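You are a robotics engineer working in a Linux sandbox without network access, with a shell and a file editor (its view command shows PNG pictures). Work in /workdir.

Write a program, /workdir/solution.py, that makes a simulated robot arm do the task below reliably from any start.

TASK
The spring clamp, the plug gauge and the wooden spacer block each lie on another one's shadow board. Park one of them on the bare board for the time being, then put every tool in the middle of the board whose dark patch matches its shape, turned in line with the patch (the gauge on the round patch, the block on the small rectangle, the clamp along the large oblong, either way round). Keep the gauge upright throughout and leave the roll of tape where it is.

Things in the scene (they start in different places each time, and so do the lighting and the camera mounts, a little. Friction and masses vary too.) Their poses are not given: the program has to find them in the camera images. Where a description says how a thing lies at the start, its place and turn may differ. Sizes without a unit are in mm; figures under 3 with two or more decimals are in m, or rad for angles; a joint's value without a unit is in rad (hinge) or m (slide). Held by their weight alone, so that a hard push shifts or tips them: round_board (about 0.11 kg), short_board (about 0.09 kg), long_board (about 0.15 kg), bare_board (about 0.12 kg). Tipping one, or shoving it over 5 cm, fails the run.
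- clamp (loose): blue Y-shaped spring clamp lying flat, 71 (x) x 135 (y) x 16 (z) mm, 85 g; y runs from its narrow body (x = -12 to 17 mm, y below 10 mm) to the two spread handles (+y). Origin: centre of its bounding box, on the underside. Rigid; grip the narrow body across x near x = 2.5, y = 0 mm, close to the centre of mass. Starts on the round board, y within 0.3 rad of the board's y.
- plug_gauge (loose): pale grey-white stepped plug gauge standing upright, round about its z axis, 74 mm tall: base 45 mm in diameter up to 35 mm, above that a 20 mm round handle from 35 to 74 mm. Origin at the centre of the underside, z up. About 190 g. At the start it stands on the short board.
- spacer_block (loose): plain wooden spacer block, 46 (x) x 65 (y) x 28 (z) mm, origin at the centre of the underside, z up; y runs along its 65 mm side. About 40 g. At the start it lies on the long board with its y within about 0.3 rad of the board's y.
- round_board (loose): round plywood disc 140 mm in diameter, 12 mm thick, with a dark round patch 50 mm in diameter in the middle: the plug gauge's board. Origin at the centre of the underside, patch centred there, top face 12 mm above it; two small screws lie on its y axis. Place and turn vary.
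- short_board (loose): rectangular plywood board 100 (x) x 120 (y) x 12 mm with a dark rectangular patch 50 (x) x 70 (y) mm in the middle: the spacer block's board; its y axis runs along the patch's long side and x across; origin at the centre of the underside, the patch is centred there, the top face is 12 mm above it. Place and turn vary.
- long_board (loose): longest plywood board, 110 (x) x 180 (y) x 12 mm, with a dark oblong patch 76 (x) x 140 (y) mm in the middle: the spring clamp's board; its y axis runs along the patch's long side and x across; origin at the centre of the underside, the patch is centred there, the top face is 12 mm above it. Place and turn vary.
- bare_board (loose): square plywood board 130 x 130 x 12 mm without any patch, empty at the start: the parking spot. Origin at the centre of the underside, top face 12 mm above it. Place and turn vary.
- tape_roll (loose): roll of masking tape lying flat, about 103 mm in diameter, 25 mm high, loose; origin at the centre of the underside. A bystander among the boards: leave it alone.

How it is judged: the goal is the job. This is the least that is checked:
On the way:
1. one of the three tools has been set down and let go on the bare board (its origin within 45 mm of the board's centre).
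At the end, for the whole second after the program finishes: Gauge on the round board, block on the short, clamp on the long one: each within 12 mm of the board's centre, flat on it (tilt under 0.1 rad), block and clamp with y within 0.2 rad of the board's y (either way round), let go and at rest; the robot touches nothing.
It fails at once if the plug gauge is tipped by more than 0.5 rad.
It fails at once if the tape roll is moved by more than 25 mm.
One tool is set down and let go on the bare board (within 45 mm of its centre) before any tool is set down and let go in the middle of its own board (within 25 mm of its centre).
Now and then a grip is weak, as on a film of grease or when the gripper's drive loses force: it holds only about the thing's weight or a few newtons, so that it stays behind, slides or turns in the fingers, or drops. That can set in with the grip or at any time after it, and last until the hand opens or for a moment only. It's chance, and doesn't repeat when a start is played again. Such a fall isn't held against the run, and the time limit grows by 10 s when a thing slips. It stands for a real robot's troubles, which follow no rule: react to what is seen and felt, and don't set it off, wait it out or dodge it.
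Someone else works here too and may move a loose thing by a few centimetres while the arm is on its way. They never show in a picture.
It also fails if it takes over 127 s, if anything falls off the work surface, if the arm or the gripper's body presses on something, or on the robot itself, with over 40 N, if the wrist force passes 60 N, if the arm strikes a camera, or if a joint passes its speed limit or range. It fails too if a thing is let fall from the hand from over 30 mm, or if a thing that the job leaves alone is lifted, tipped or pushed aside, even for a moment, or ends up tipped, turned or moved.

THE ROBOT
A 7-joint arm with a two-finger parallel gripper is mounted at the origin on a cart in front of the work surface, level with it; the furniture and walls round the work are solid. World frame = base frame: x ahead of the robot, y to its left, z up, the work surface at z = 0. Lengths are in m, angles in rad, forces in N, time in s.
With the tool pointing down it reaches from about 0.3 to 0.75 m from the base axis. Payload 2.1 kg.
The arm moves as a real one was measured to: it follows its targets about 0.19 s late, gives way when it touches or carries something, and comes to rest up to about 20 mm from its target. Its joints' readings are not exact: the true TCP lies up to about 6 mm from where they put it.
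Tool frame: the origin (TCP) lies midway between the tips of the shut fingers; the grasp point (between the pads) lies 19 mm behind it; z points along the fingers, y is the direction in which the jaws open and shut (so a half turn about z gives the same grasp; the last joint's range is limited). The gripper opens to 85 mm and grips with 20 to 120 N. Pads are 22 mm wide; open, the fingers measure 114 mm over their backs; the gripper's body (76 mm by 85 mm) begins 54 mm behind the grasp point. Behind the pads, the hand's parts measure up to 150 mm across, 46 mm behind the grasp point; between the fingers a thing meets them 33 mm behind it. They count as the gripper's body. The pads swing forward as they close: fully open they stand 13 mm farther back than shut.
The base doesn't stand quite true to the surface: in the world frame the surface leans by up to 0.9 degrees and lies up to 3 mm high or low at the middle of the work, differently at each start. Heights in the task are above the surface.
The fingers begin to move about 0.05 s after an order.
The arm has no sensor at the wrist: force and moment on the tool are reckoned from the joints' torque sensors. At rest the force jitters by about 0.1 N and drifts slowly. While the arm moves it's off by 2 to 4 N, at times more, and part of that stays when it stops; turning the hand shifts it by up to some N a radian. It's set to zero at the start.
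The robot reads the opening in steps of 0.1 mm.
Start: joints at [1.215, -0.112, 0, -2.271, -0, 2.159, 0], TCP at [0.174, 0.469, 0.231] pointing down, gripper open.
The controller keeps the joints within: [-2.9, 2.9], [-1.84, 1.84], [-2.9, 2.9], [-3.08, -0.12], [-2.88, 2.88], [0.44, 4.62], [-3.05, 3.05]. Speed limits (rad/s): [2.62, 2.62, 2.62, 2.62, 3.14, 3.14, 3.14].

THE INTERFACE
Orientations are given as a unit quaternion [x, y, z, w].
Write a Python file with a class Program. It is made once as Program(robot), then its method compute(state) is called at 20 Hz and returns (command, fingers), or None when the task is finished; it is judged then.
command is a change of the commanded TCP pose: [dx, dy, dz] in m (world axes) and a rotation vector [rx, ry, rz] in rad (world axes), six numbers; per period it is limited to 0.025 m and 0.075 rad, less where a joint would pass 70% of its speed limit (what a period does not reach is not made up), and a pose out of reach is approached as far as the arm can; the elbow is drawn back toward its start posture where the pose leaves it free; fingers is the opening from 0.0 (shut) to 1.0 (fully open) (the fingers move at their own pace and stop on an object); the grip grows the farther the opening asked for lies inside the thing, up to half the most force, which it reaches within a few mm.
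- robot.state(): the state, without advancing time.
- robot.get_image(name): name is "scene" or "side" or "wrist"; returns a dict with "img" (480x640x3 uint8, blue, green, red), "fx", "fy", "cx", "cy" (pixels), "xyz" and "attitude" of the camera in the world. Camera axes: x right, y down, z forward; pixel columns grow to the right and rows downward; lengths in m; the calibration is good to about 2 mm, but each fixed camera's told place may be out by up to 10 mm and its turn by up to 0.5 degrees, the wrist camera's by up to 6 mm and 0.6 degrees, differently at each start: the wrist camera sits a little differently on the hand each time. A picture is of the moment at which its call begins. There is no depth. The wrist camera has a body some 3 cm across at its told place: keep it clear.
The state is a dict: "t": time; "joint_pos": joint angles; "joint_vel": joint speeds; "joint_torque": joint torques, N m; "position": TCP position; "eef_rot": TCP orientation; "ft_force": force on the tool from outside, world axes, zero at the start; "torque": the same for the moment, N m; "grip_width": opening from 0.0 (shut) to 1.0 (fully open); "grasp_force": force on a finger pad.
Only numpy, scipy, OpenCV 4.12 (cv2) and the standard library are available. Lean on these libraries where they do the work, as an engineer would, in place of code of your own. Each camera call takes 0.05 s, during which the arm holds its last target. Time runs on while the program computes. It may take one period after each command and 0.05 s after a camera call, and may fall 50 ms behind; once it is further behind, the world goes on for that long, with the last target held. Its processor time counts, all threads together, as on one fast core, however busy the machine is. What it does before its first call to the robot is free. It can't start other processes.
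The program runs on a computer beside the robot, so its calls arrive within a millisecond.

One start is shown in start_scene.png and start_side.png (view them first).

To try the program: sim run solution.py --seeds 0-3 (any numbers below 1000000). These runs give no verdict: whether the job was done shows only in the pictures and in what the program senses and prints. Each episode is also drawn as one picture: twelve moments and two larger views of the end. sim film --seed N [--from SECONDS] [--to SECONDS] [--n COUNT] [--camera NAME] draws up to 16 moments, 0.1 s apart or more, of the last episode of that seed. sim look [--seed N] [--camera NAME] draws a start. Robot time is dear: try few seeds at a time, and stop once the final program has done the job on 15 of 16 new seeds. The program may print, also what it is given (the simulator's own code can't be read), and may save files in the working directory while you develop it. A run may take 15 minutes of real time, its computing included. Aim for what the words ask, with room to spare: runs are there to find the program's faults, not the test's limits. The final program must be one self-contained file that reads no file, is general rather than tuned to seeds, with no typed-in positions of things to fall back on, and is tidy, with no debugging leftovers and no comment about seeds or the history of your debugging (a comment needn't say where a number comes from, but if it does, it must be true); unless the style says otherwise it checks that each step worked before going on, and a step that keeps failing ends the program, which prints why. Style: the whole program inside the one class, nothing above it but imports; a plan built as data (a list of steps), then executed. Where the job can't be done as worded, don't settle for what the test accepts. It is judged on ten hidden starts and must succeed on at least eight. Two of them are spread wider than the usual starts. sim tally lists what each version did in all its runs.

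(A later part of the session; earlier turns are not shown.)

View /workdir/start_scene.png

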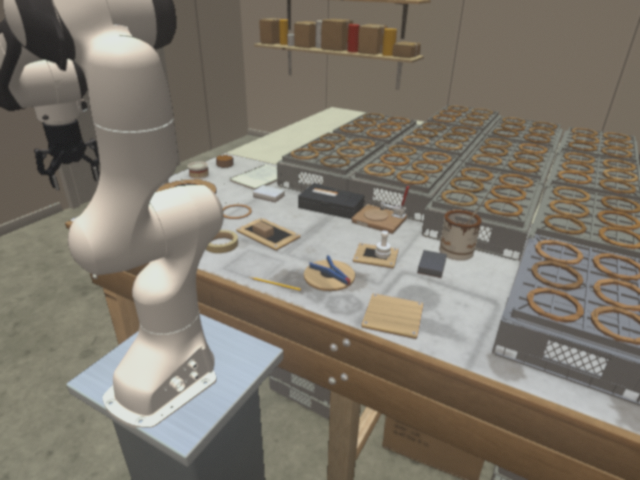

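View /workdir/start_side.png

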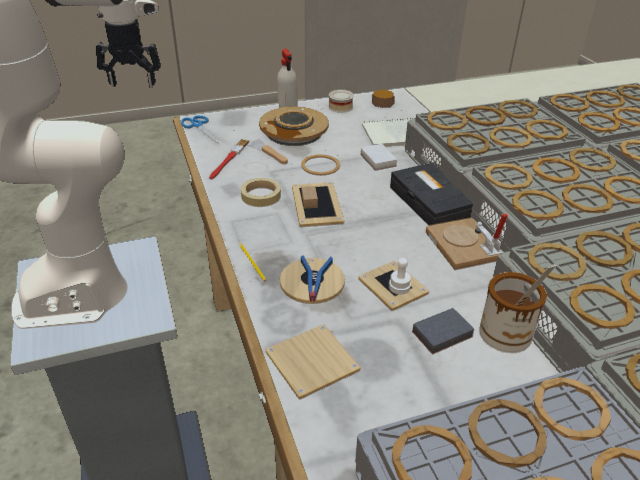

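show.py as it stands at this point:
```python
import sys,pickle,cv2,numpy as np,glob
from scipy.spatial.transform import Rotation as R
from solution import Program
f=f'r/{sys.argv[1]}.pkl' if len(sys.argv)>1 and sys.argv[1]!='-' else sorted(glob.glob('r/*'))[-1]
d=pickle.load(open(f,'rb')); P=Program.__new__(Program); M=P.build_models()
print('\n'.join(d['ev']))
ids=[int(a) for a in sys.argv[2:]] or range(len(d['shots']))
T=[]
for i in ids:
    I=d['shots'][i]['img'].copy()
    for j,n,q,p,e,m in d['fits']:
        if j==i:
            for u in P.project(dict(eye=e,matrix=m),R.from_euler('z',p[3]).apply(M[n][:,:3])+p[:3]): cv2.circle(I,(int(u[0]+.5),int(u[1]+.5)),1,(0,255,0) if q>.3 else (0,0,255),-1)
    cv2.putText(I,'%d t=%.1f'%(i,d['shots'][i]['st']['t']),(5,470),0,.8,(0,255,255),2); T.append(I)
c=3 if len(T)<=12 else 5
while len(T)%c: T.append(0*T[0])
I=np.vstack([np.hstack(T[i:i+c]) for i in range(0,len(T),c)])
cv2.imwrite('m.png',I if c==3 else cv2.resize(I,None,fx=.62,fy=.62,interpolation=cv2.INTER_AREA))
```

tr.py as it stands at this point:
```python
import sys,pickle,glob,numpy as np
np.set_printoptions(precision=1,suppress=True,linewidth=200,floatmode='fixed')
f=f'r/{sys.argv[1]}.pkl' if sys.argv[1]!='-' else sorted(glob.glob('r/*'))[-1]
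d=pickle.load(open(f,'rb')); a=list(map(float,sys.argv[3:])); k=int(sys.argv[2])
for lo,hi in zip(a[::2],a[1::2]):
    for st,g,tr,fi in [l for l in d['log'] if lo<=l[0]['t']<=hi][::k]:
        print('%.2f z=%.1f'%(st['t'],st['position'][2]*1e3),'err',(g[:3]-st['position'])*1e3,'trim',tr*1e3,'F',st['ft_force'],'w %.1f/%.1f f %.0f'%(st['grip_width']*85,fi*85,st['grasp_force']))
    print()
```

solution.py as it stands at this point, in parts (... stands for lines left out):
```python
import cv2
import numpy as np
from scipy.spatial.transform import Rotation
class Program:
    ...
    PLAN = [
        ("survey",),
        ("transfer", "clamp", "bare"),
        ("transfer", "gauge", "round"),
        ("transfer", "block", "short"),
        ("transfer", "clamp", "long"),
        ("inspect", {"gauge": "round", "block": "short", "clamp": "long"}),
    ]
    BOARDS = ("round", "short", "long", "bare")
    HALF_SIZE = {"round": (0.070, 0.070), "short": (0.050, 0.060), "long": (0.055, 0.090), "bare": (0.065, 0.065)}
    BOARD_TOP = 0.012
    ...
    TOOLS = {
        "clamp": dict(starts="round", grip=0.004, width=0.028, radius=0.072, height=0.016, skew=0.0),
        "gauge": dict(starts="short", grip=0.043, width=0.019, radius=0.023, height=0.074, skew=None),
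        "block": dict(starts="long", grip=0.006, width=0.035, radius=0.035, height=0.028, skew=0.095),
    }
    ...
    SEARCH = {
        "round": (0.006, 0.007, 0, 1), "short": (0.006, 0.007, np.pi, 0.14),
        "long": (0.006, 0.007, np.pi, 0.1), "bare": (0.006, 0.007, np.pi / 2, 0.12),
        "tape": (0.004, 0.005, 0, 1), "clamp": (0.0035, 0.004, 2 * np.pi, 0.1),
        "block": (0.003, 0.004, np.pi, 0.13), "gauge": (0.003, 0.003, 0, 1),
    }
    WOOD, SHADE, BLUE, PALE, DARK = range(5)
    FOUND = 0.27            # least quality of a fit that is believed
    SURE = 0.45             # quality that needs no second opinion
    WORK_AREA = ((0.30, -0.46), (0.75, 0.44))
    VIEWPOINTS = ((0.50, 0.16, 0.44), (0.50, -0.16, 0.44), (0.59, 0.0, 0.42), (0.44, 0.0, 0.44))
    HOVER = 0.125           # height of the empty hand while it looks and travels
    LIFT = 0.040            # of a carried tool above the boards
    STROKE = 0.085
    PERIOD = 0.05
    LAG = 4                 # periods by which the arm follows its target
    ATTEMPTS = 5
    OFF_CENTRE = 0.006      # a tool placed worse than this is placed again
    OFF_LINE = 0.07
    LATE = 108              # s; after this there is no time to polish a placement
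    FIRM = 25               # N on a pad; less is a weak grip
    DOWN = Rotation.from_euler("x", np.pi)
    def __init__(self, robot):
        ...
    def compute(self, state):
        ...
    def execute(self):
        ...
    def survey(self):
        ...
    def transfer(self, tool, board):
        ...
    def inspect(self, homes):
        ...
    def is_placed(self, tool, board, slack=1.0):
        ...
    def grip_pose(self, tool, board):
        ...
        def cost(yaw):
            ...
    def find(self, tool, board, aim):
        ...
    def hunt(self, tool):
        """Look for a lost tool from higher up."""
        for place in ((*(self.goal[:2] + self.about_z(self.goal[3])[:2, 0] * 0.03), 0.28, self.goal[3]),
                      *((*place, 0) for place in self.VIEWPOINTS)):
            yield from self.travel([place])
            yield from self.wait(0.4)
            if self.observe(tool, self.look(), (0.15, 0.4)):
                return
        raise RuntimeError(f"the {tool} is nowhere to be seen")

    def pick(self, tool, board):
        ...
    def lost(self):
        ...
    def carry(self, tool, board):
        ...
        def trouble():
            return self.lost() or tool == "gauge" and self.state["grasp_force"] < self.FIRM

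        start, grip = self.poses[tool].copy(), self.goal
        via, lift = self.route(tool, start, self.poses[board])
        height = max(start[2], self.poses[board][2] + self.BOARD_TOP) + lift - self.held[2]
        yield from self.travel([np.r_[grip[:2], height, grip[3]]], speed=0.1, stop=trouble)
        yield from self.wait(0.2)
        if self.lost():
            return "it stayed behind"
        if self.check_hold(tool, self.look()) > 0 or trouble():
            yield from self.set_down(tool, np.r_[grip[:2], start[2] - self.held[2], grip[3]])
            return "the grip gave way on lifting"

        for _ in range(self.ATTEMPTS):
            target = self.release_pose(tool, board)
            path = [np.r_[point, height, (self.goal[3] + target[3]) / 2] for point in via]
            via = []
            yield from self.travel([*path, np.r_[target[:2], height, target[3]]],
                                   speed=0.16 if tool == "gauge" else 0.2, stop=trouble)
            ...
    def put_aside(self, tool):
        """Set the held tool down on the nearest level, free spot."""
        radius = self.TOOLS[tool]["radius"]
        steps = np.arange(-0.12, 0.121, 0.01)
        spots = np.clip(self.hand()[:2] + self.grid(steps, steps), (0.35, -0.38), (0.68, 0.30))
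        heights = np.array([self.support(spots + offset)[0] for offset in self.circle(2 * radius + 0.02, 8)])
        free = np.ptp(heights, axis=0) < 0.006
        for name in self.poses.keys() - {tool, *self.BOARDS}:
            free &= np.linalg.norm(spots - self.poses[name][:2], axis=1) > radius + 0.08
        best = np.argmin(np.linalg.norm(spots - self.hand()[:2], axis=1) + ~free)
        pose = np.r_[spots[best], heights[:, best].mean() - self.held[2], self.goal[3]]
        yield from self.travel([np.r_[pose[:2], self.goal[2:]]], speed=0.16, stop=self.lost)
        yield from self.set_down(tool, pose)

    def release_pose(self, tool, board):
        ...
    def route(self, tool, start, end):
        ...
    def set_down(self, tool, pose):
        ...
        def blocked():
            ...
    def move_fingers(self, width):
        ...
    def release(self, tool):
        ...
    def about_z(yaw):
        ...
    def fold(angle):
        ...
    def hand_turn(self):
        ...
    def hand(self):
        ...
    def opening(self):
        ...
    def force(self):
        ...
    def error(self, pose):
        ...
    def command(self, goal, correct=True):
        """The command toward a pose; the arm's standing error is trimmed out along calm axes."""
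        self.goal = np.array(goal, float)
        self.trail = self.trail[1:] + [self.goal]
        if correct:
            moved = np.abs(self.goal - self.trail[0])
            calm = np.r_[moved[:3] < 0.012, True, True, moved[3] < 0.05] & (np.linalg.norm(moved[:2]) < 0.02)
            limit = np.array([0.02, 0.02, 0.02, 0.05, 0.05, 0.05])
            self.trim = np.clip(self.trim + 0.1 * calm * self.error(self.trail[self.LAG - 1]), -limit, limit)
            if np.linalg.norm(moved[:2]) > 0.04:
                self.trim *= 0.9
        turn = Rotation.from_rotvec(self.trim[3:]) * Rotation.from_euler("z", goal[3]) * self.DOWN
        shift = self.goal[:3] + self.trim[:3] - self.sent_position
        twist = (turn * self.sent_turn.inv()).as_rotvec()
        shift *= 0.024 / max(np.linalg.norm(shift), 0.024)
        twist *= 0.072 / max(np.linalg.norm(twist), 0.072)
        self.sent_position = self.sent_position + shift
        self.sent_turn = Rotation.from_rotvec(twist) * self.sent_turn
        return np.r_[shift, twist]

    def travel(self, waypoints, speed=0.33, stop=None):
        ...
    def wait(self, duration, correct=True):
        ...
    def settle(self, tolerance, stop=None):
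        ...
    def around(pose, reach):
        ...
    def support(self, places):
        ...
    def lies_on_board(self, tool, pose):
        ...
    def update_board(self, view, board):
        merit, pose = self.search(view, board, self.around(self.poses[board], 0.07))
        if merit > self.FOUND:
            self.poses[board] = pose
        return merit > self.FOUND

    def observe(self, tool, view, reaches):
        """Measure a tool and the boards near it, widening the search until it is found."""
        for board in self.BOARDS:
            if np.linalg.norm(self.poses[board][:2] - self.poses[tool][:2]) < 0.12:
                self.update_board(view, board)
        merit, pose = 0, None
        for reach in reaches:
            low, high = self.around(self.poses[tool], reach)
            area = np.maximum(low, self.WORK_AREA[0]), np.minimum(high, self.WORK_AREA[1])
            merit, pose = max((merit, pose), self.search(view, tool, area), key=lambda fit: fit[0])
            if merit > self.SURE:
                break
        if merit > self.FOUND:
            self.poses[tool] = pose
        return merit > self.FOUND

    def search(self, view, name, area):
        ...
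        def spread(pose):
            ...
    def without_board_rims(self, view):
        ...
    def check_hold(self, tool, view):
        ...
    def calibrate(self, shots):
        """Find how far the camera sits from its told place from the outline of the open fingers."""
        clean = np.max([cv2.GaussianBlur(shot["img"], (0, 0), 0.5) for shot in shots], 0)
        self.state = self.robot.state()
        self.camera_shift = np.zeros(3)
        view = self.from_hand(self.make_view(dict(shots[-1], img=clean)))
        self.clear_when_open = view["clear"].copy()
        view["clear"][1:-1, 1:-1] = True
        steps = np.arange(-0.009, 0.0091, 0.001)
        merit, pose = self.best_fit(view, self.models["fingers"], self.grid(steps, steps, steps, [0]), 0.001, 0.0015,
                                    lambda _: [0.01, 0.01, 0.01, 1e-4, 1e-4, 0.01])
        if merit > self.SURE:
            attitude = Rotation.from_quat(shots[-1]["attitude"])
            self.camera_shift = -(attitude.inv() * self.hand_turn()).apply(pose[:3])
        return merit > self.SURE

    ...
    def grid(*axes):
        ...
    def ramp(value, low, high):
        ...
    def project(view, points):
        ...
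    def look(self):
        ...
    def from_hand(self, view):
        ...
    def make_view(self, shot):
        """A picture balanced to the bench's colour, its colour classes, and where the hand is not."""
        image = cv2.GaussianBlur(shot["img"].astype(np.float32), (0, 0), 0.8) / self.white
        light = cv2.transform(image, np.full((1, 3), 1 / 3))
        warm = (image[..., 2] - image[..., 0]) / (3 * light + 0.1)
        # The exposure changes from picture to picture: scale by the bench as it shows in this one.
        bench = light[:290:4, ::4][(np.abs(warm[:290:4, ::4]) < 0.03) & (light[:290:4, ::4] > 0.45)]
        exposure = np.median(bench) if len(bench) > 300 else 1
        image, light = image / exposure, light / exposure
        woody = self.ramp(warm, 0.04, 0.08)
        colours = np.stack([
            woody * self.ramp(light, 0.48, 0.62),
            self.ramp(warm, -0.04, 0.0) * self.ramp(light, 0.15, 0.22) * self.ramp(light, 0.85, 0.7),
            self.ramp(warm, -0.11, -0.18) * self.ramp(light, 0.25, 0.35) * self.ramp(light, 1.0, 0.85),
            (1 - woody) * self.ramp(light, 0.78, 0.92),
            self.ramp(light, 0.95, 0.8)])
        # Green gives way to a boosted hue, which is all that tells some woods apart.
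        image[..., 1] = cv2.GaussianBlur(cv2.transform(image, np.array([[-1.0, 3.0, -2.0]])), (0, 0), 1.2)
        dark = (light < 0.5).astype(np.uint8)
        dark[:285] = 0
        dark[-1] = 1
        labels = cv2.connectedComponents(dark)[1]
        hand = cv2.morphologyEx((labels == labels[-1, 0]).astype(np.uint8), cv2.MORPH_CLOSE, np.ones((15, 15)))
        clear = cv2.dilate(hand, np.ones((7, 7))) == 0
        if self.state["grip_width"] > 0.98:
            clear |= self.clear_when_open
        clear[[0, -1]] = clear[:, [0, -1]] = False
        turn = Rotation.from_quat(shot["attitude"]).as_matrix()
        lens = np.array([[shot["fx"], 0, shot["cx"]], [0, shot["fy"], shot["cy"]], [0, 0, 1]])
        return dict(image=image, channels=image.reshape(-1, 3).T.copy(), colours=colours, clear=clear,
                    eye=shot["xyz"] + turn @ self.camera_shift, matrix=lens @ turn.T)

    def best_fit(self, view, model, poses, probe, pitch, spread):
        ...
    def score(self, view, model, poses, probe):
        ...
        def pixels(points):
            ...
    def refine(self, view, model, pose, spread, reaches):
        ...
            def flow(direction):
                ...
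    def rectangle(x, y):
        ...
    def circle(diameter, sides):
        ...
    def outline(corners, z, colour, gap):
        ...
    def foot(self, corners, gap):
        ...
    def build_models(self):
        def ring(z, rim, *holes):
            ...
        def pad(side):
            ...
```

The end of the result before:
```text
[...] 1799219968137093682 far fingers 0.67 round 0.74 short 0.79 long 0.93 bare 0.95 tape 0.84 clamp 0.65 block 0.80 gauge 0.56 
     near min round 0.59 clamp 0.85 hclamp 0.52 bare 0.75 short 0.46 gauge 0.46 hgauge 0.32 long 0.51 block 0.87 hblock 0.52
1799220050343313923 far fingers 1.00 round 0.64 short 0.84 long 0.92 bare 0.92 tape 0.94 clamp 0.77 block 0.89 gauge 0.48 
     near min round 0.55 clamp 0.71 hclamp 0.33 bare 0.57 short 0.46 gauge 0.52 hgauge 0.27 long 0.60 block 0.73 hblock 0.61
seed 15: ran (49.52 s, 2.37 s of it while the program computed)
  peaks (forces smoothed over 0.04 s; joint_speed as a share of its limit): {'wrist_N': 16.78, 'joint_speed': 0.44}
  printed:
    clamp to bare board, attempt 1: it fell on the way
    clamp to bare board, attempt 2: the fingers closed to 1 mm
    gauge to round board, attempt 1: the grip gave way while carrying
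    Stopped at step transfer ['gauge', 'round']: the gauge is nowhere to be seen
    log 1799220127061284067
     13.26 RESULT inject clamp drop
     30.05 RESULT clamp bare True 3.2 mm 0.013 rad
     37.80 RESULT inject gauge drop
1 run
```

```bash
cd /workdir; python3 show.py 1799220127061284067 | tail -n +19 | cut -c1-140; python3 tr.py 1799220127061284067 1 37.7 40; sim film --seed 15 --from 37.6 --to 39.1 --n 16 --camera side
```

View /workdir/m.png

```text
  8.46   fit 3 clamp 0.8809 [0.4929 0.1882 0.0142 6.1592]
  9.61   fit 4 clamp 0.8933 [0.4913 0.1887 0.0142 6.1623]
 11.86 picked clamp None [-0.0009  0.     -0.0049  4.7124] [ 0.0014 -0.0011 -0.0009 -0.0042  0.0003 -0.0009] F 4.5187
 11.86 route [0.4929 0.1882] ([array([0.5802, 0.1796])], 0.04) [0.6675 0.171 ]
 12.66   fit 5 clamp 0.6154 [ 0.0004 -0.0002 -0.0055  4.7153]
 12.66 hold clamp change [ 0.0013  0.     -0.      0.0009] w 0.0265 f 57.8395
 13.26 RESULT inject clamp drop
 14.71   fit 6 bare 0.7432 [0.6627 0.1919 0.0041 0.2349]
 14.71   fit 6 clamp 0.6534 [ 0.5779  0.1888 -0.0105  0.0255]
 16.06   fit 7 round 0.8039 [0.4886 0.1812 0.0006 0.    ]
 16.06   fit 7 bare 0.7345 [0.6635 0.1923 0.0036 0.2353]
 16.06   fit 7 clamp 0.8557 [0.5785 0.1851 0.0034 0.0443]
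 18.07   fit 8 clamp 0.794 [0.5783 0.1857 0.0078 0.0484]
 19.52 release at [0.5878 0.1867 0.0257 1.6202] F 4.9852
 20.82 picked clamp the fingers closed to 1 mm [ 0.0004  0.     -0.0049  4.7133] [-0.0042  0.0002  0.0183  0.0045  0.0067 -0.0025] F 2.0963
 21.07   fit 9 round 0.7711 [ 0.4813  0.1798 -0.0005  0.    ]
 21.07   fit 9 bare 0.8136 [0.6653 0.1928 0.0035 0.2162]
 21.07   fit 9 clamp 0.8837 [0.5695 0.187  0.0023 0.1483]
 22.50   fit 10 clamp 0.7669 [0.5689 0.1839 0.0094 0.1568]
 24.55 picked clamp None [-0.0018  0.     -0.0113 -1.5708] [-0.0036 -0.0024 -0.0031 -0.0052  0.0102  0.0007] F 7.8661
 24.55 route [0.5689 0.1839] ([array([0.6171, 0.1884])], 0.04) [0.6653 0.1928]
 25.40   fit 11 clamp 0.1109 [ 0.0035 -0.     -0.0442 -1.65  ]
 25.40 hold clamp change [0. 0. 0. 0.] w 0.006 f 60.7398
 26.90   fit 12 clamp 0.1041 [-0.0007  0.     -0.0471 -1.6409]
 26.90 hold clamp change [0. 0. 0. 0.] w 0.006 f 60.7316
 26.90   fit 12 bare 0.7564 [0.6646 0.1932 0.0025 0.2082]
 26.90 set_down clamp [0.6643 0.195  0.0258 1.7276]
 28.60 release at [0.0023 0.0005 0.0075 0.0003] F 7.6307
 30.05   fit 13 bare 0.8571 [0.6649 0.1931 0.0023 0.207 ]
 30.05   fit 13 clamp 0.701 [0.6618 0.1938 0.0144 0.2203]
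 30.05 RESULT clamp bare True 3.2 mm 0.013 rad
 32.30   fit 14 short 0.7168 [ 0.5508 -0.0946 -0.0014  3.0252]
 32.30   fit 14 gauge 0.6 [ 0.5391 -0.0728  0.0105  0.    ]
 34.05   fit 15 gauge 0.5934 [ 0.5391 -0.0725  0.0105 -0.0001]
 36.00 picked gauge None [-0.0001  0.     -0.042  -1.5708] [-0.0011 -0.0002  0.001  -0.0028 -0.0005  0.0023] F 3.4718
 36.00 route [ 0.5391 -0.0728] ([array([0.5102, 0.0535])], 0.04) [0.4813 0.1798]
 36.80   fit 16 gauge 0.5041 [ 0.0013 -0.     -0.0442 -1.5708]
 36.80 hold gauge change [ 0.0008  0.0003 -0.      0.    ] w 0.0166 f 58.4645
 37.80 RESULT inject gauge drop
 38.15 set_down gauge [0.5153 0.0571 0.0412 1.7276]
 39.15   fit 17 gauge 0.0409 [ 0.4775  0.0455 -0.0005 -0.0001]
 39.15   fit 17 gauge 0.1363 [ 0.4496  0.0917 -0.0016  0.0001]
 40.60   fit 18 gauge 0.1542 [ 0.4565  0.0914 -0.0087 -0.    ]
 40.60   fit 18 gauge 0.1455 [ 0.4573  0.09   -0.0035  0.    ]
 42.96   fit 19 gauge 0.1506 [ 0.4668  0.0823  0.0024 -0.    ]
 42.96   fit 19 gauge 0.1586 [ 0.4657  0.0809 -0.0023  0.    ]
 44.97   fit 20 gauge 0.1148 [ 0.4584  0.0771 -0.0064 -0.    ]
 44.97   fit 20 gauge 0.1602 [ 0.6863  0.3236  0.0032 -0.    ]
 46.59   fit 21 gauge 0.1261 [ 0.4623  0.0866 -0.0001  0.    ]
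 46.59   fit 21 gauge 0.1424 [0.4613 0.082  0.0011 0.    ]
 48.09   fit 22 gauge 0.2203 [ 0.4656  0.0773 -0.003  -0.    ]
 48.09   fit 22 gauge 0.2263 [ 0.4644  0.0775 -0.0016 -0.    ]
37.70 z=85.0 err [-12.5  26.5   8.5] trim [-1.4 -0.8  2.7 -4.7 -1.0 -4.7] F [-1.8  0.6 -0.1] w 16.6/0.0 f 58
37.75 z=84.6 err [-12.2  26.3   8.9] trim [-1.3 -0.7  2.4 -4.3 -0.9 -4.2] F [-1.9 -0.6 -0.2] w 16.6/0.0 f 58
37.80 z=84.3 err [-11.9  26.3   9.2] trim [-1.2 -0.6  2.2 -3.8 -0.8 -3.8] F [ 0.1 -0.8 -1.7] w 16.6/0.0 f 58
37.85 z=84.1 err [-11.7  26.3   9.5] trim [-1.0 -0.6  2.0 -3.5 -0.7 -3.4] F [-0.9 -2.8 -1.2] w 16.6/0.0 f 58
37.90 z=83.9 err [-11.5  26.4   9.7] trim [-0.9 -0.5  1.8 -3.1 -0.7 -3.1] F [-0.1 -0.6 -1.2] w 16.6/0.0 f 58
37.95 z=83.9 err [-11.5  26.5   9.7] trim [-0.9 -0.4  1.6 -2.8 -0.6 -2.8] F [-2.6 -0.0  1.4] w 21.8/0.0 f 0
38.00 z=84.5 err [ 1.3 -7.6 -0.6] trim [-0.9 -0.4  1.6 -2.8 -0.6 -2.8] F [-1.4 -0.2  0.6] w 22.6/0.0 f 0
38.05 z=85.4 err [  2.1 -13.0  -1.5] trim [-0.9 -0.4  1.6 -2.8 -0.6 -2.8] F [-1.4  1.4  3.1] w 22.6/0.0 f 0
38.10 z=85.8 err [  1.9 -13.5  -1.9] trim [-1.4 -0.4  2.4 -4.5 -2.9 -3.6] F [-1.4  2.4  3.3] w 22.6/0.0 f 0
38.15 z=85.7 err [  1.4 -11.7  -1.9] trim [-2.1 -0.5  3.2 -6.1 -5.1 -4.7] F [-0.1 -0.1  1.9] w 22.6/0.0 f 0
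38.20 z=85.7 err [ 0.9 -9.4 -2.9] trim [-3.0  0.2  4.0 -7.7 -7.3 -5.9] F [-1.5  1.0  1.1] w 22.6/0.0 f 0
38.25 z=85.7 err [ 0.4 -7.0 -5.8] trim [-2.8 -1.5  4.0 -9.3 -9.3 -6.8] F [-0.2  0.0  2.2] w 16.7/0.0 f 0
38.30 z=85.5 err [ 0.0 -5.0 -9.6] trim [ -2.6  -2.7   4.0 -10.6 -11.2  -7.4] F [-1.7  1.1  2.2] w 9.3/0.0 f 0
38.35 z=85.1 err [ -0.2  -3.6 -13.1] trim [ -2.6  -2.7   4.0 -10.6 -11.2  -7.4] F [-0.4 -0.3  1.3] w 1.9/0.0 f 0
38.40 z=84.2 err [0.0 1.1 1.4] trim [ -2.7  -3.1   3.8 -11.7 -12.8  -7.7] F [-1.4  0.1  2.9] w 0.1/85.0 f 0
38.45 z=82.8 err [0.4 2.0 5.1] trim [ -2.7  -3.3   3.7 -12.6 -14.0  -8.1] F [-2.9  1.2  1.5] w 5.9/85.0 f 0
38.50 z=81.9 err [ 1.3  2.3 11.0] trim [ -2.6  -3.5   3.4 -13.4 -15.1  -8.5] F [-2.8  0.5  2.3] w 13.4/85.0 f 0
38.55 z=82.0 err [ 1.2  2.4 18.6] trim [ -2.5  -3.6   3.4 -14.2 -16.3  -8.8] F [-2.9  1.3  2.6] w 20.8/85.0 f 0
38.60 z=82.8 err [ 0.8  2.4 26.7] trim [ -2.4  -3.8   3.4 -14.9 -17.4  -9.2] F [-3.3  1.9  2.4] w 28.3/85.0 f 0
38.65 z=84.7 err [-0.1  2.4 32.5] trim [ -2.4  -3.5   3.4 -15.6 -18.4  -9.5] F [-3.5 -1.1  0.8] w 35.6/85.0 f 0
38.70 z=88.2 err [-1.6  2.3 34.0] trim [ -2.4  -3.3   3.4 -16.3 -19.0  -9.8] F [-3.0  0.8  1.7] w 43.1/85.0 f 0
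38.75 z=93.2 err [-2.8  2.2 31.3] trim [ -2.5  -3.1   3.4 -17.0 -19.0 -10.1] F [-1.3  0.6  1.3] w 50.5/85.0 f 0
38.80 z=99.3 err [-3.7  2.1 25.7] trim [ -2.8  -2.8   3.4 -17.8 -18.5 -10.4] F [-1.2 -0.6  1.4] w 57.9/85.0 f 0
38.85 z=105.8 err [-4.2  2.0 19.2] trim [ -3.2  -2.6   3.4 -18.5 -17.5 -10.7] F [-0.9  0.0 -0.0] w 65.0/85.0 f 0
38.90 z=111.8 err [-4.5  1.6 13.2] trim [ -3.6  -2.4   3.4 -19.1 -16.2 -11.0] F [-1.4 -0.8  1.9] w 72.0/85.0 f 0
38.95 z=116.8 err [-4.5  1.2  8.2] trim [ -4.0  -2.3   3.4 -19.8 -14.5 -11.2] F [-1.6  0.7  1.9] w 78.7/85.0 f 0
39.00 z=120.3 err [-4.3  0.8  4.7] trim [ -4.5  -2.1   3.4 -20.4 -12.5 -11.4] F [-0.4 -0.2  2.6] w 84.4/85.0 f 0
39.05 z=122.5 err [-4.0  0.3  2.5] trim [ -4.9  -2.1   3.9 -20.9 -10.5 -11.6] F [ 0.2 -0.5  1.3] w 85.0/85.0 f 0
39.10 z=123.4 err [-3.5 -0.1  1.6] trim [ -5.3  -2.0   4.2 -21.5  -8.3 -11.7] F [-2.0  1.1  2.9] w 85.0/85.0 f 0
39.15 z=123.5 err [-2.9 -0.4  1.5] trim [ -5.7  -2.0   4.3 -21.9  -6.3 -11.9] F [-1.6  2.7  4.4] w 85.0/85.0 f 0
39.25 z=123.0 err [-1.4 -0.8  2.2] trim [ -6.0  -2.1   4.5 -22.4  -4.5 -12.0] F [-0.4  0.3  2.1] w 85.0/85.0 f 0
39.30 z=122.8 err [-0.9 -0.7  3.2] trim [ -6.1  -2.2   4.7 -22.7  -3.2 -12.1] F [-1.0  0.3  1.9] w 85.0/85.0 f 0
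39.35 z=122.7 err [-0.5 -0.3  5.4] trim [ -6.2  -2.2   4.9 -23.0  -2.0 -12.2] F [-2.4 -0.4  1.7] w 85.0/85.0 f 0
39.40 z=122.5 err [-0.2  0.4  9.6] trim [ -6.2  -2.3   5.1 -23.3  -1.1 -12.3] F [-3.3 -0.2  2.8] w 85.0/85.0 f 0
39.45 z=122.4 err [ 0.2  1.7 16.2] trim [ -6.2  -2.4   5.1 -23.5  -0.2 -12.4] F [-2.1  0.6  1.9] w 85.0/85.0 f 0
39.50 z=122.8 err [ 0.6  3.3 24.8] trim [ -6.2  -2.5   5.1 -23.8   0.4 -12.4] F [-0.1  0.3  2.3] w 85.0/85.0 f 0
39.55 z=124.3 err [ 0.8  5.2 34.8] trim [ -6.1  -2.6   5.1 -23.9   0.7 -12.5] F [-1.8  1.4  0.8] w 85.0/85.0 f 0
39.60 z=127.5 err [ 0.7  7.1 44.9] trim [ -5.9  -2.7   5.1 -24.1   0.8 -12.6] F [-1.6  0.7 -1.2] w 85.0/85.0 f 0
39.65 z=133.0 err [ 0.2  8.8 54.2] trim [ -5.7  -2.7   5.1 -24.1   0.5 -12.7] F [-1.5 -1.2 -1.4] w 85.0/85.0 f 0
39.70 z=141.0 err [-0.6 10.3 61.5] trim [ -5.5  -2.7   5.1 -24.1  -0.1 -12.8] F [-2.8 -0.9 -1.4] w 85.0/85.0 f 0
39.75 z=151.6 err [-1.6 11.3 66.2] trim [ -5.4  -2.7   5.1 -23.9  -0.9 -13.0] F [-1.5  1.2 -0.1] w 85.0/85.0 f 0
39.80 z=164.6 err [-2.8 11.9 67.9] trim [ -5.4  -2.7   5.1 -23.7  -1.9 -13.2] F [-2.1  0.4  0.6] w 85.0/85.0 f 0
39.85 z=179.6 err [-3.9 11.9 66.3] trim [ -5.4  -2.7   5.1 -23.7  -1.9 -13.2] F [-3.0 -1.6  0.5] w 85.0/85.0 f 0
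39.90 z=195.8 err [-4.7 11.4 61.5] trim [ -5.4  -2.7   5.1 -23.7  -1.9 -13.2] F [-2.8  0.1  2.0] w 85.0/85.0 f 0
39.95 z=212.5 err [-5.0 10.5 53.9] trim [ -5.4  -2.7   5.1 -23.7  -1.9 -13.2] F [-0.9  1.2  2.2] w 85.0/85.0 f 0
40.00 z=228.9 err [-4.9  9.3 44.0] trim [ -5.8  -2.7   5.1 -23.0  -2.3 -13.6] F [-0.8  0.1  0.1] w 85.0/85.0 f 0

picture: /workdir/pics/part_0_15.png
```

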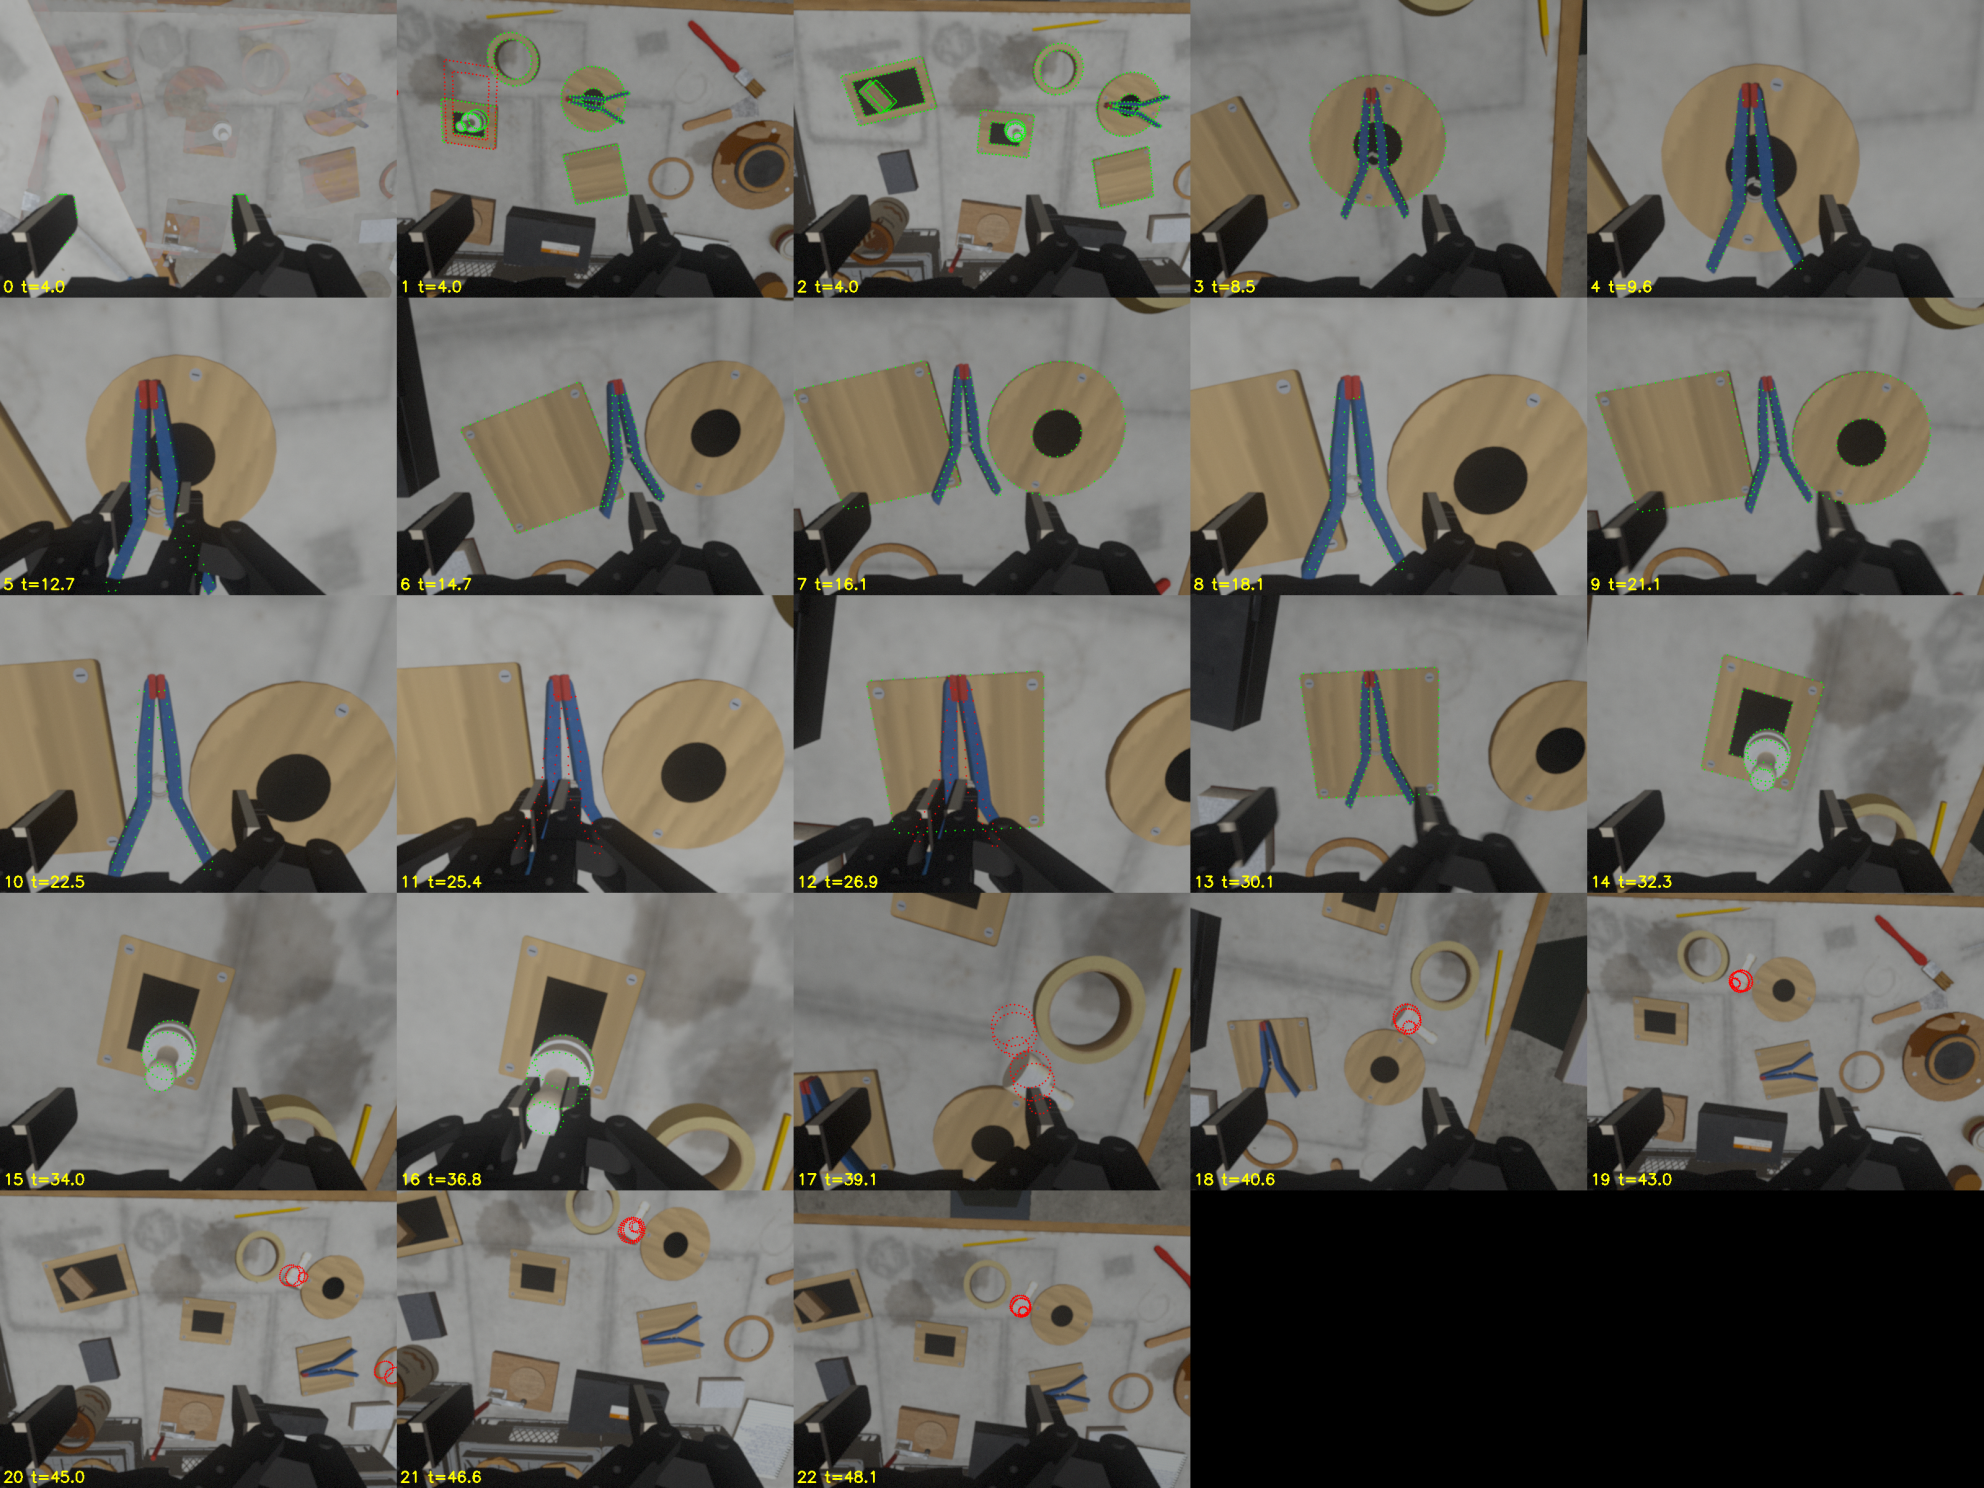

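```bash
cd /workdir; sim film --seed 15 --from 37.8 --to 38.6 --n 9 --camera wrist
```

View /workdir/pics/part_0_15.png

```text
picture: /workdir/pics/part_1_15.png
```

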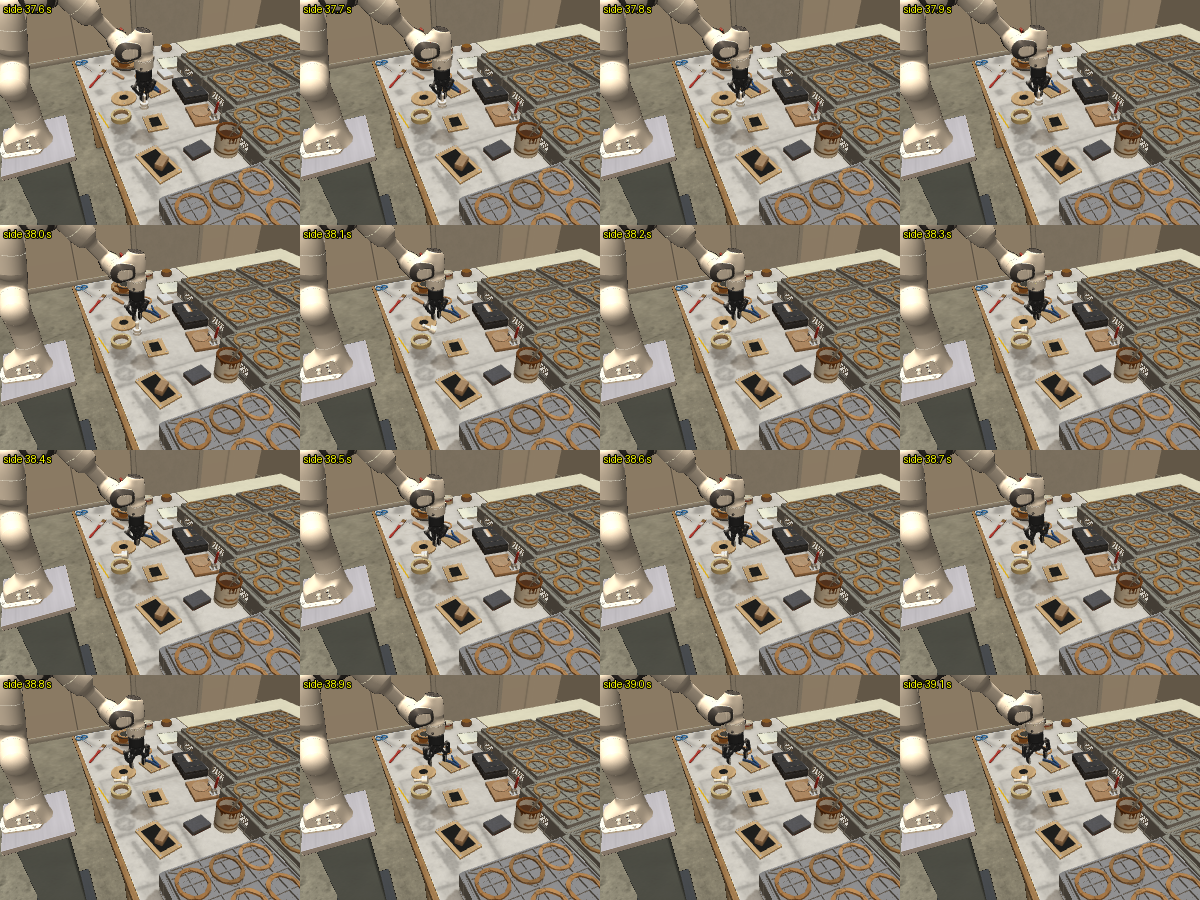

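View /workdir/pics/part_1_15.png

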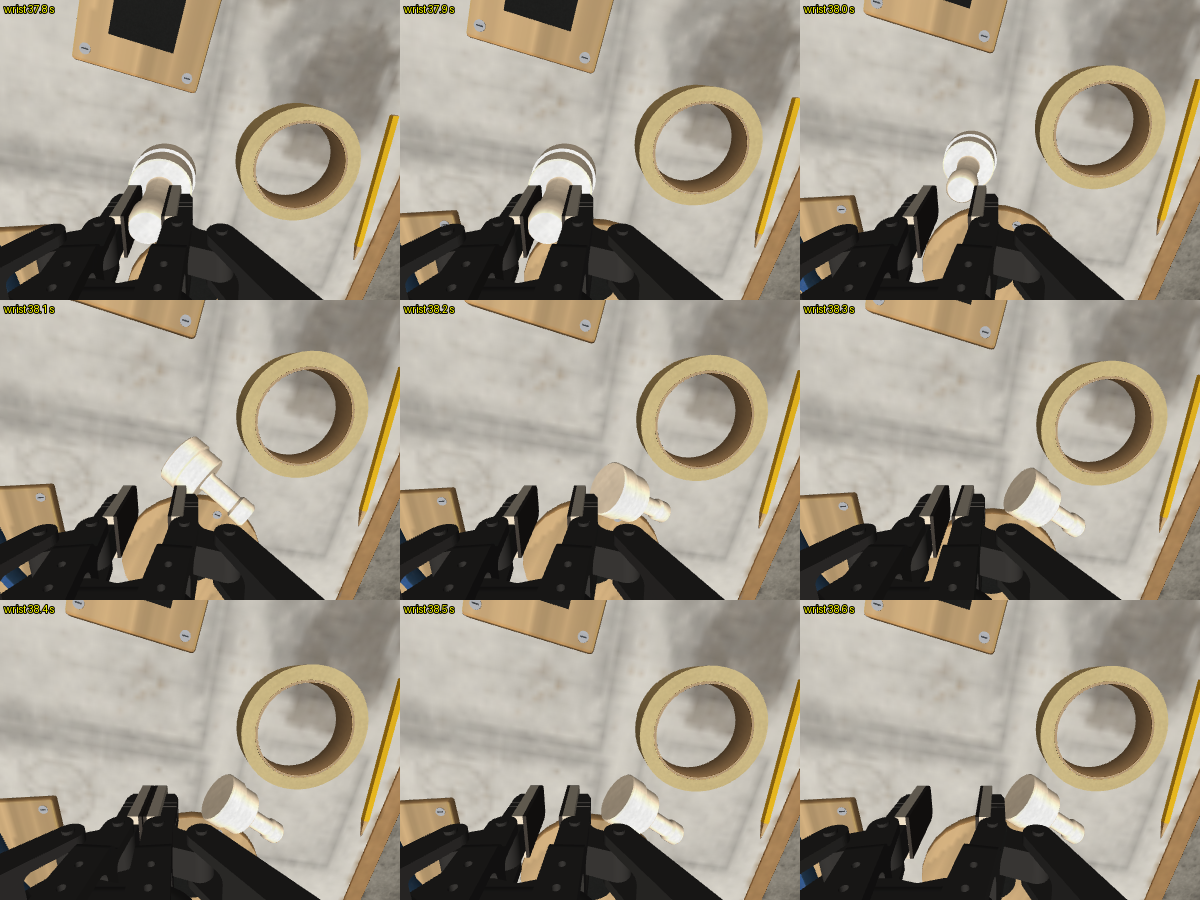

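```bash
cd /workdir; python3 -c "
import pickle,cv2,numpy as np
a=pickle.load(open('r/1799219968137093682.pkl','rb')); b=pickle.load(open('r/1799219896381772694.pkl','rb'))
print([e for e in b['ev'] if 'clamp' in e][:12])
j=min([f for f in b['fits'] if f[1]=='clamp' and f[4][2]<.4 and f[3][0]>.1],key=lambda f:f[2])[0]
cv2.imwrite('m.png',np.vstack([np.hstack([a['shots'][0]['img'],a['shots'][9]['img'],a['shots'][11]['img']]),np.hstack([b['shots'][2]['img'],b['shots'][j]['img'],b['shots'][-1]['img']])]))"
```

View /workdir/m.png

```text
['  4.00   fit 1 clamp 0.0352 [ 0.6346 -0.1243  0.0179  6.0383]', '  4.00   fit 2 clamp 0.0 [ 0.7174 -0.0355  0.0059  5.1   ]', '  7.03   fit 4 clamp 0.4262 [ 0.6327 -0.1238  0.0214  6.0368]', '  9.50   fit 6 clamp 0.5186 [ 0.6288 -0.126   0.0214  6.0398]', ' 12.99   fit 7 clamp 0.6004 [ 0.6339 -0.1168  0.013   6.0449]', ' 14.09   fit 8 clamp 0.6078 [ 0.6331 -0.1147  0.013   6.0509]', ' 15.79 picked clamp None [-0.0006  0.     -0.0065  4.7124] [-0.0011 -0.0004 -0.0025 -0.0076  0.0034 -0.0067] F 1.2287', ' 16.59   fit 9 clamp 0.4504 [ 0.0017 -0.0001 -0.0065  4.6924]', ' 16.59 hold clamp change [ 0.0025 -0.0002  0.     -0.0208] w 0.0259 f 58.9096', ' 19.29   fit 10 clamp 0.3827 [ 0.0019 -0.0004 -0.007   4.6921]', ' 19.29 hold clamp change [ 0.0002 -0.0002  0.     -0.0014] w 0.0259 f 58.8891', ' 19.29 set_down clamp [0.4375 0.1868 0.0175 1.3326]']
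```

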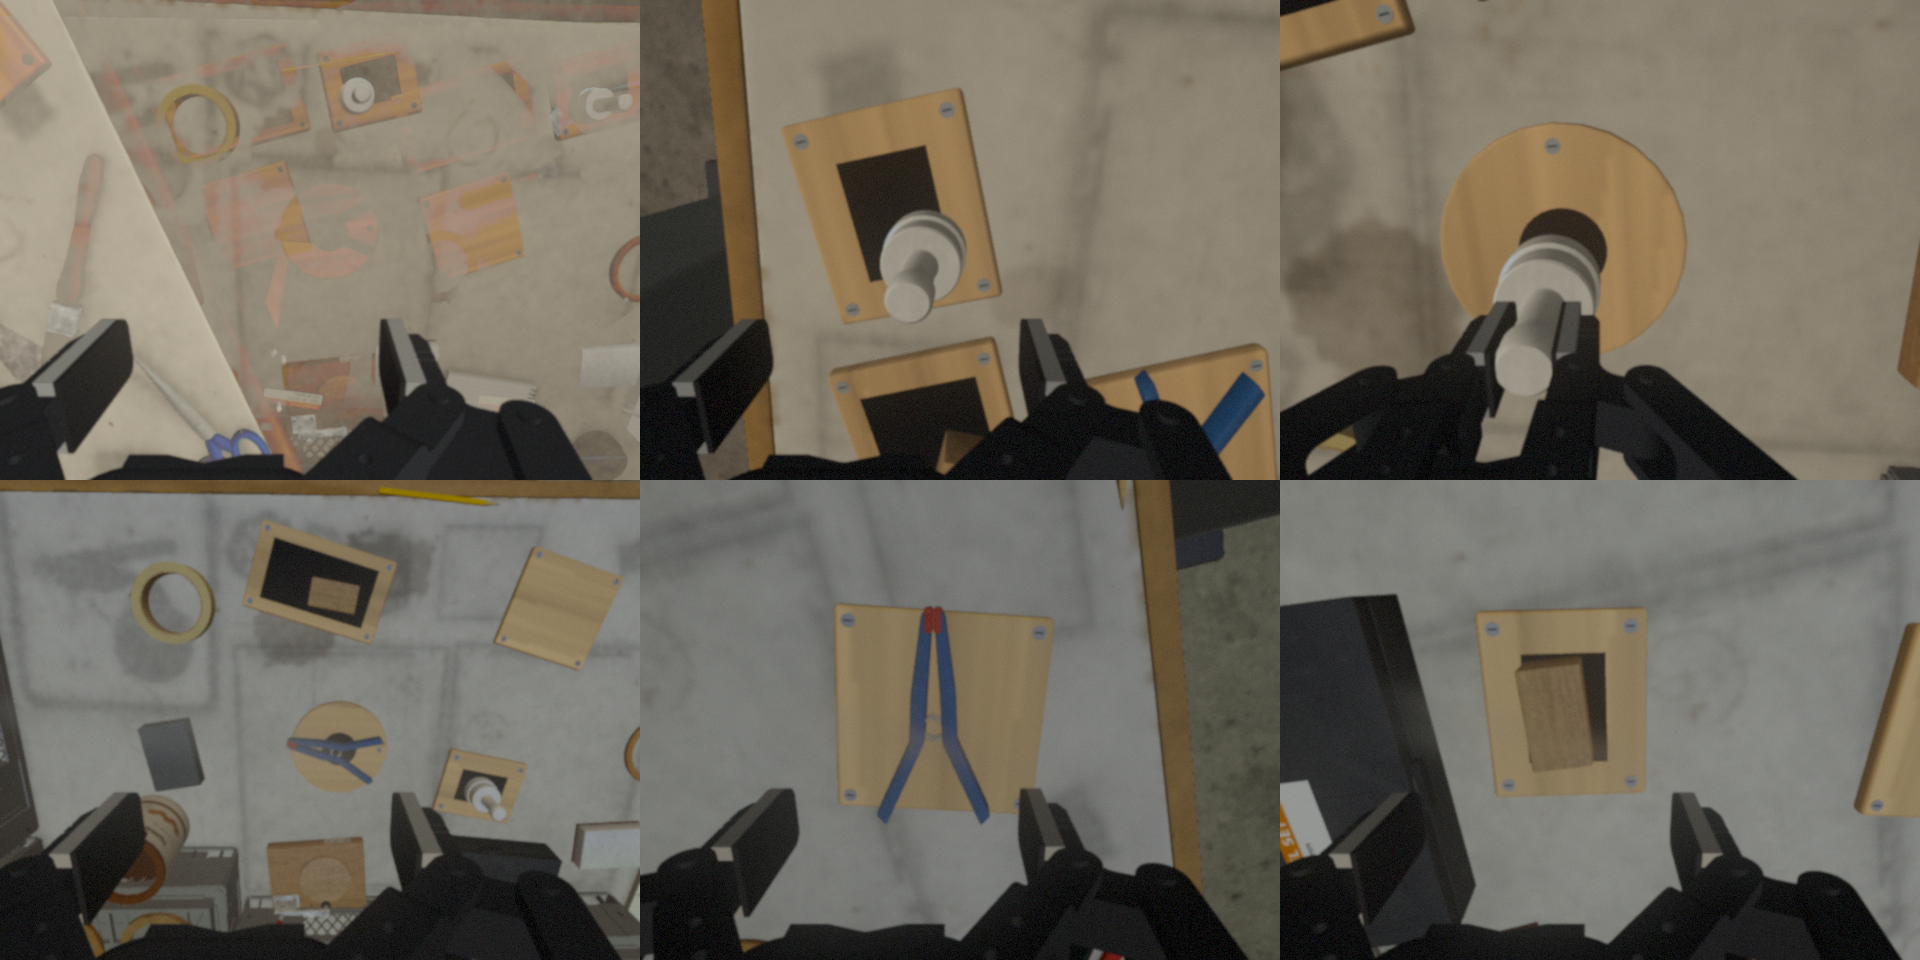

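```bash
cd /workdir; python3 - <<'E'
s=open('solution.py').read()
def rep(a,b):
    global s
    assert s.count(a)==1,a
    s=s.replace(a,b)
def between(a,b,new):
    global s
    i=s.index(a); j=s.index(b,i); s=s[:i]+new+s[j:]
rep("self.ramp(warm, -0.11, -0.18)","self.ramp(warm, -0.03, -0.09)")
rep("self.ramp(light, 0.95, 0.8)","self.ramp(light, 1.0, 0.88)")
between("            moved = np.abs(self.goal","        turn = Rotation.from_rotvec(self.trim",'''            moved = np.abs(self.goal - self.trail[0])
            sideways = np.linalg.norm(moved[:2])
            calm = np.r_[moved[:3] < 0.012, True, True, moved[3] < 0.05] & (sideways < 0.02)
            calm[2] = moved[2] < 0.012
            limit = np.array([0.02, 0.02, 0.02, 0.05, 0.05, 0.05])
            self.trim = np.clip(self.trim + 0.1 * calm * self.error(self.trail[self.LAG - 1]), -limit, limit)
            if sideways > 0.04:
                self.trim *= np.where(calm, 1, 0.9)
''')
rep('''        if merit > self.SURE:
            attitude''','''        if merit > self.FOUND:
            attitude''')
rep("        return merit > self.SURE\n","        return merit > self.FOUND\n")
rep("speed=0.16 if tool","speed=0.13 if tool")
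rep("pose[:2], self.goal[2:]]], speed=0.16","pose[:2], self.goal[2:]]], speed=0.13")
rep('f"the {tool} is nowhere to be seen"','f"the {tool} is nowhere to be seen the right way up"')
open('solution.py','w').write(s)
E
python3 replay.py solution | grep -v -e "'false'" | tail -42; cat > t8.py <<'E'
import glob,pickle,numpy as np
from solution import Program as Pr
np.set_printoptions(precision=4,suppress=True)
P=Pr.__new__(Pr); P.models=P.build_models(); P.clear_when_open=False
class Rb:
    def state(s): return s.st
P.robot=Rb(); bf=P.best_fit
def spy(*a):
    global last; last=bf(*a); return last
P.best_fit=spy
for f in sorted(glob.glob('r/*'))[-8:]:
    d=pickle.load(open(f,'rb')); P.white=d['white']; P.state=P.robot.st=d['shots'][0]['st']; P.calibrate([d['shots'][0]]); print(round(last[0],2),P.camera_shift-d['shift'],end=' ')
    P.poses={n:p for j,n,q,p,e,m in sorted([x for x in d['fits'] if x[4][2]>.4 and x[1] in P.BOARDS],key=lambda x:x[2])}
    V=[P.make_view(d['shots'][j]) for j in(1,2)]
    print('clamp',[round(float(P.search(v,'clamp',P.around(P.poses['round'],.09))[0]),2) for v in V],'eraser/box',[round(float(P.search(v,'clamp',a)[0]),2) for v in V for a in(((.6,-.32),(.7,-.2)),((.72,0),(.8,.2)))])
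E
python3 t8.py
```

```text
    ('59563937', 21, 'held clamp') 0.28 [ 0.    -0.    -0.    -0.001]
    ('52094186', 21, 'held clamp') 0.33 [ 0. -0.  0. -0.]
    ('60665467', 1, 'bare far') 0.74 [ 0.003  0.001  0.    -0.001]
    ('22508930', 2, 'long far') 0.68 [-0.001 -0.004  0.001 -0.003]
    ('22508930', 6, 'clamp') 0.76 [ 0.003  0.009  0.012 -0.002]
    ('22508930', 7, 'clamp') 0.89 [ 0.001  0.006  0.012 -0.001]
    ('22508930', 10, 'held clamp') 0.45 [-0.007  0.001  0.008  0.024]
    ('30502575', 10, 'held gauge') 0.35 [-0.001  0.     0.    -0.   ]
    ('30502575', 11, 'held gauge') 0.33 [ 0. -0.  0. -0.]
    ('81772694', 1, 'round far') 0.48 [-0.003  0.001  0.001 -0.   ]
    ('81772694', 1, 'short far') 0.63 [-0.003 -0.     0.001 -0.001]
    ('81772694', 2, 'short far') 0.52 [-0.009 -0.007  0.007 -0.003]
    ('81772694', 2, 'bare far') 0.94 [-0.003 -0.005  0.    -0.002]
    ('81772694', 1, 'gauge far') 0.58 [-0.003 -0.001 -0.    -0.   ]
    ('81772694', 2, 'gauge far') 0.69 [-0.003 -0.002  0.     0.   ]
    ('81772694', 4, 'tape far') 0.64 [-0.001  0.003  0.001  0.   ]
    ('81772694', 15, 'held gauge') 0.39 [-0. -0. -0.  0.]
    ('37093682', 1, 'clamp far') 0.67 [-0.002  0.006 -0.     0.021]
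    ('37093682', 10, 'held gauge') 0.28 [0. 0. 0. 0.]
    ('37093682', 11, 'held gauge') 0.36 [-0.  0.  0.  0.]
    ('43313923', 2, 'block far') 0.88 [ 0.002  0.004 -0.007  3.147]
    ('43313923', 12, 'held gauge') 0.31 [-0. -0. -0. -0.]
    ('43313923', 22, 'held clamp') 0.33 [-0.     0.     0.     0.001]
bare 43 [0.531 0.626 0.777 0.9  ]
bare far 26 [0.554 0.782 0.904 0.995]
block 46 [0.568 0.758 0.919 1.   ]
block far 23 [0.56  0.633 0.783 0.997]
clamp 92 [0.614 0.755 0.901 0.973]
clamp far 21 [0.462 0.609 0.82  0.935]
false 145 [0.    0.016 0.069 0.993]
gauge 44 [0.408 0.47  0.596 0.764]
gauge far 23 [0.431 0.497 0.565 0.707]
held block 23 [0.362 0.573 0.634 0.738]
held clamp 46 [0.281 0.422 0.563 0.73 ]
held gauge 21 [0.278 0.327 0.437 0.537]
long 40 [0.505 0.527 0.869 0.942]
long far 24 [0.555 0.764 0.915 0.985]
round 49 [0.546 0.598 0.753 0.842]
round far 23 [0.476 0.577 0.701 0.798]
short 46 [0.455 0.47  0.771 0.923]
short far 25 [0.52  0.551 0.695 0.897]
tape far 22 [0.636 0.792 0.923 0.997]
1.0 [ 0.  0. -0.] clamp [0.89, 0.75] eraser/box [0.0, 0.0, 0.0, 0.0]
1.0 [-0.  0. -0.] clamp [0.46, 0.93] eraser/box [0.0, 0.0, 0.0, 0.0]
1.0 [-0. -0. -0.] clamp [0.89, 0.6] eraser/box [0.0, 0.0, 0.0, 0.0]
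1.0 [-0.  0. -0.] clamp [0.79, 0.89] eraser/box [0.0, 0.0, 0.0, 0.0]
1.0 [ 0.0009  0.0024 -0.0018] clamp [0.59, 0.49] eraser/box [0.0, 0.0, 0.02, 0.0]
0.85 [0. 0. 0.] clamp [0.69, 0.6] eraser/box [0.0, 0.0, 0.01, 0.01]
1.0 [-0. -0. -0.] clamp [0.79, 0.8] eraser/box [0.0, 0.01, 0.02, 0.01]
1.0 [ 0.  0. -0.] clamp [0.89, 0.75] eraser/box [0.0, 0.0, 0.0, 0.0]
```

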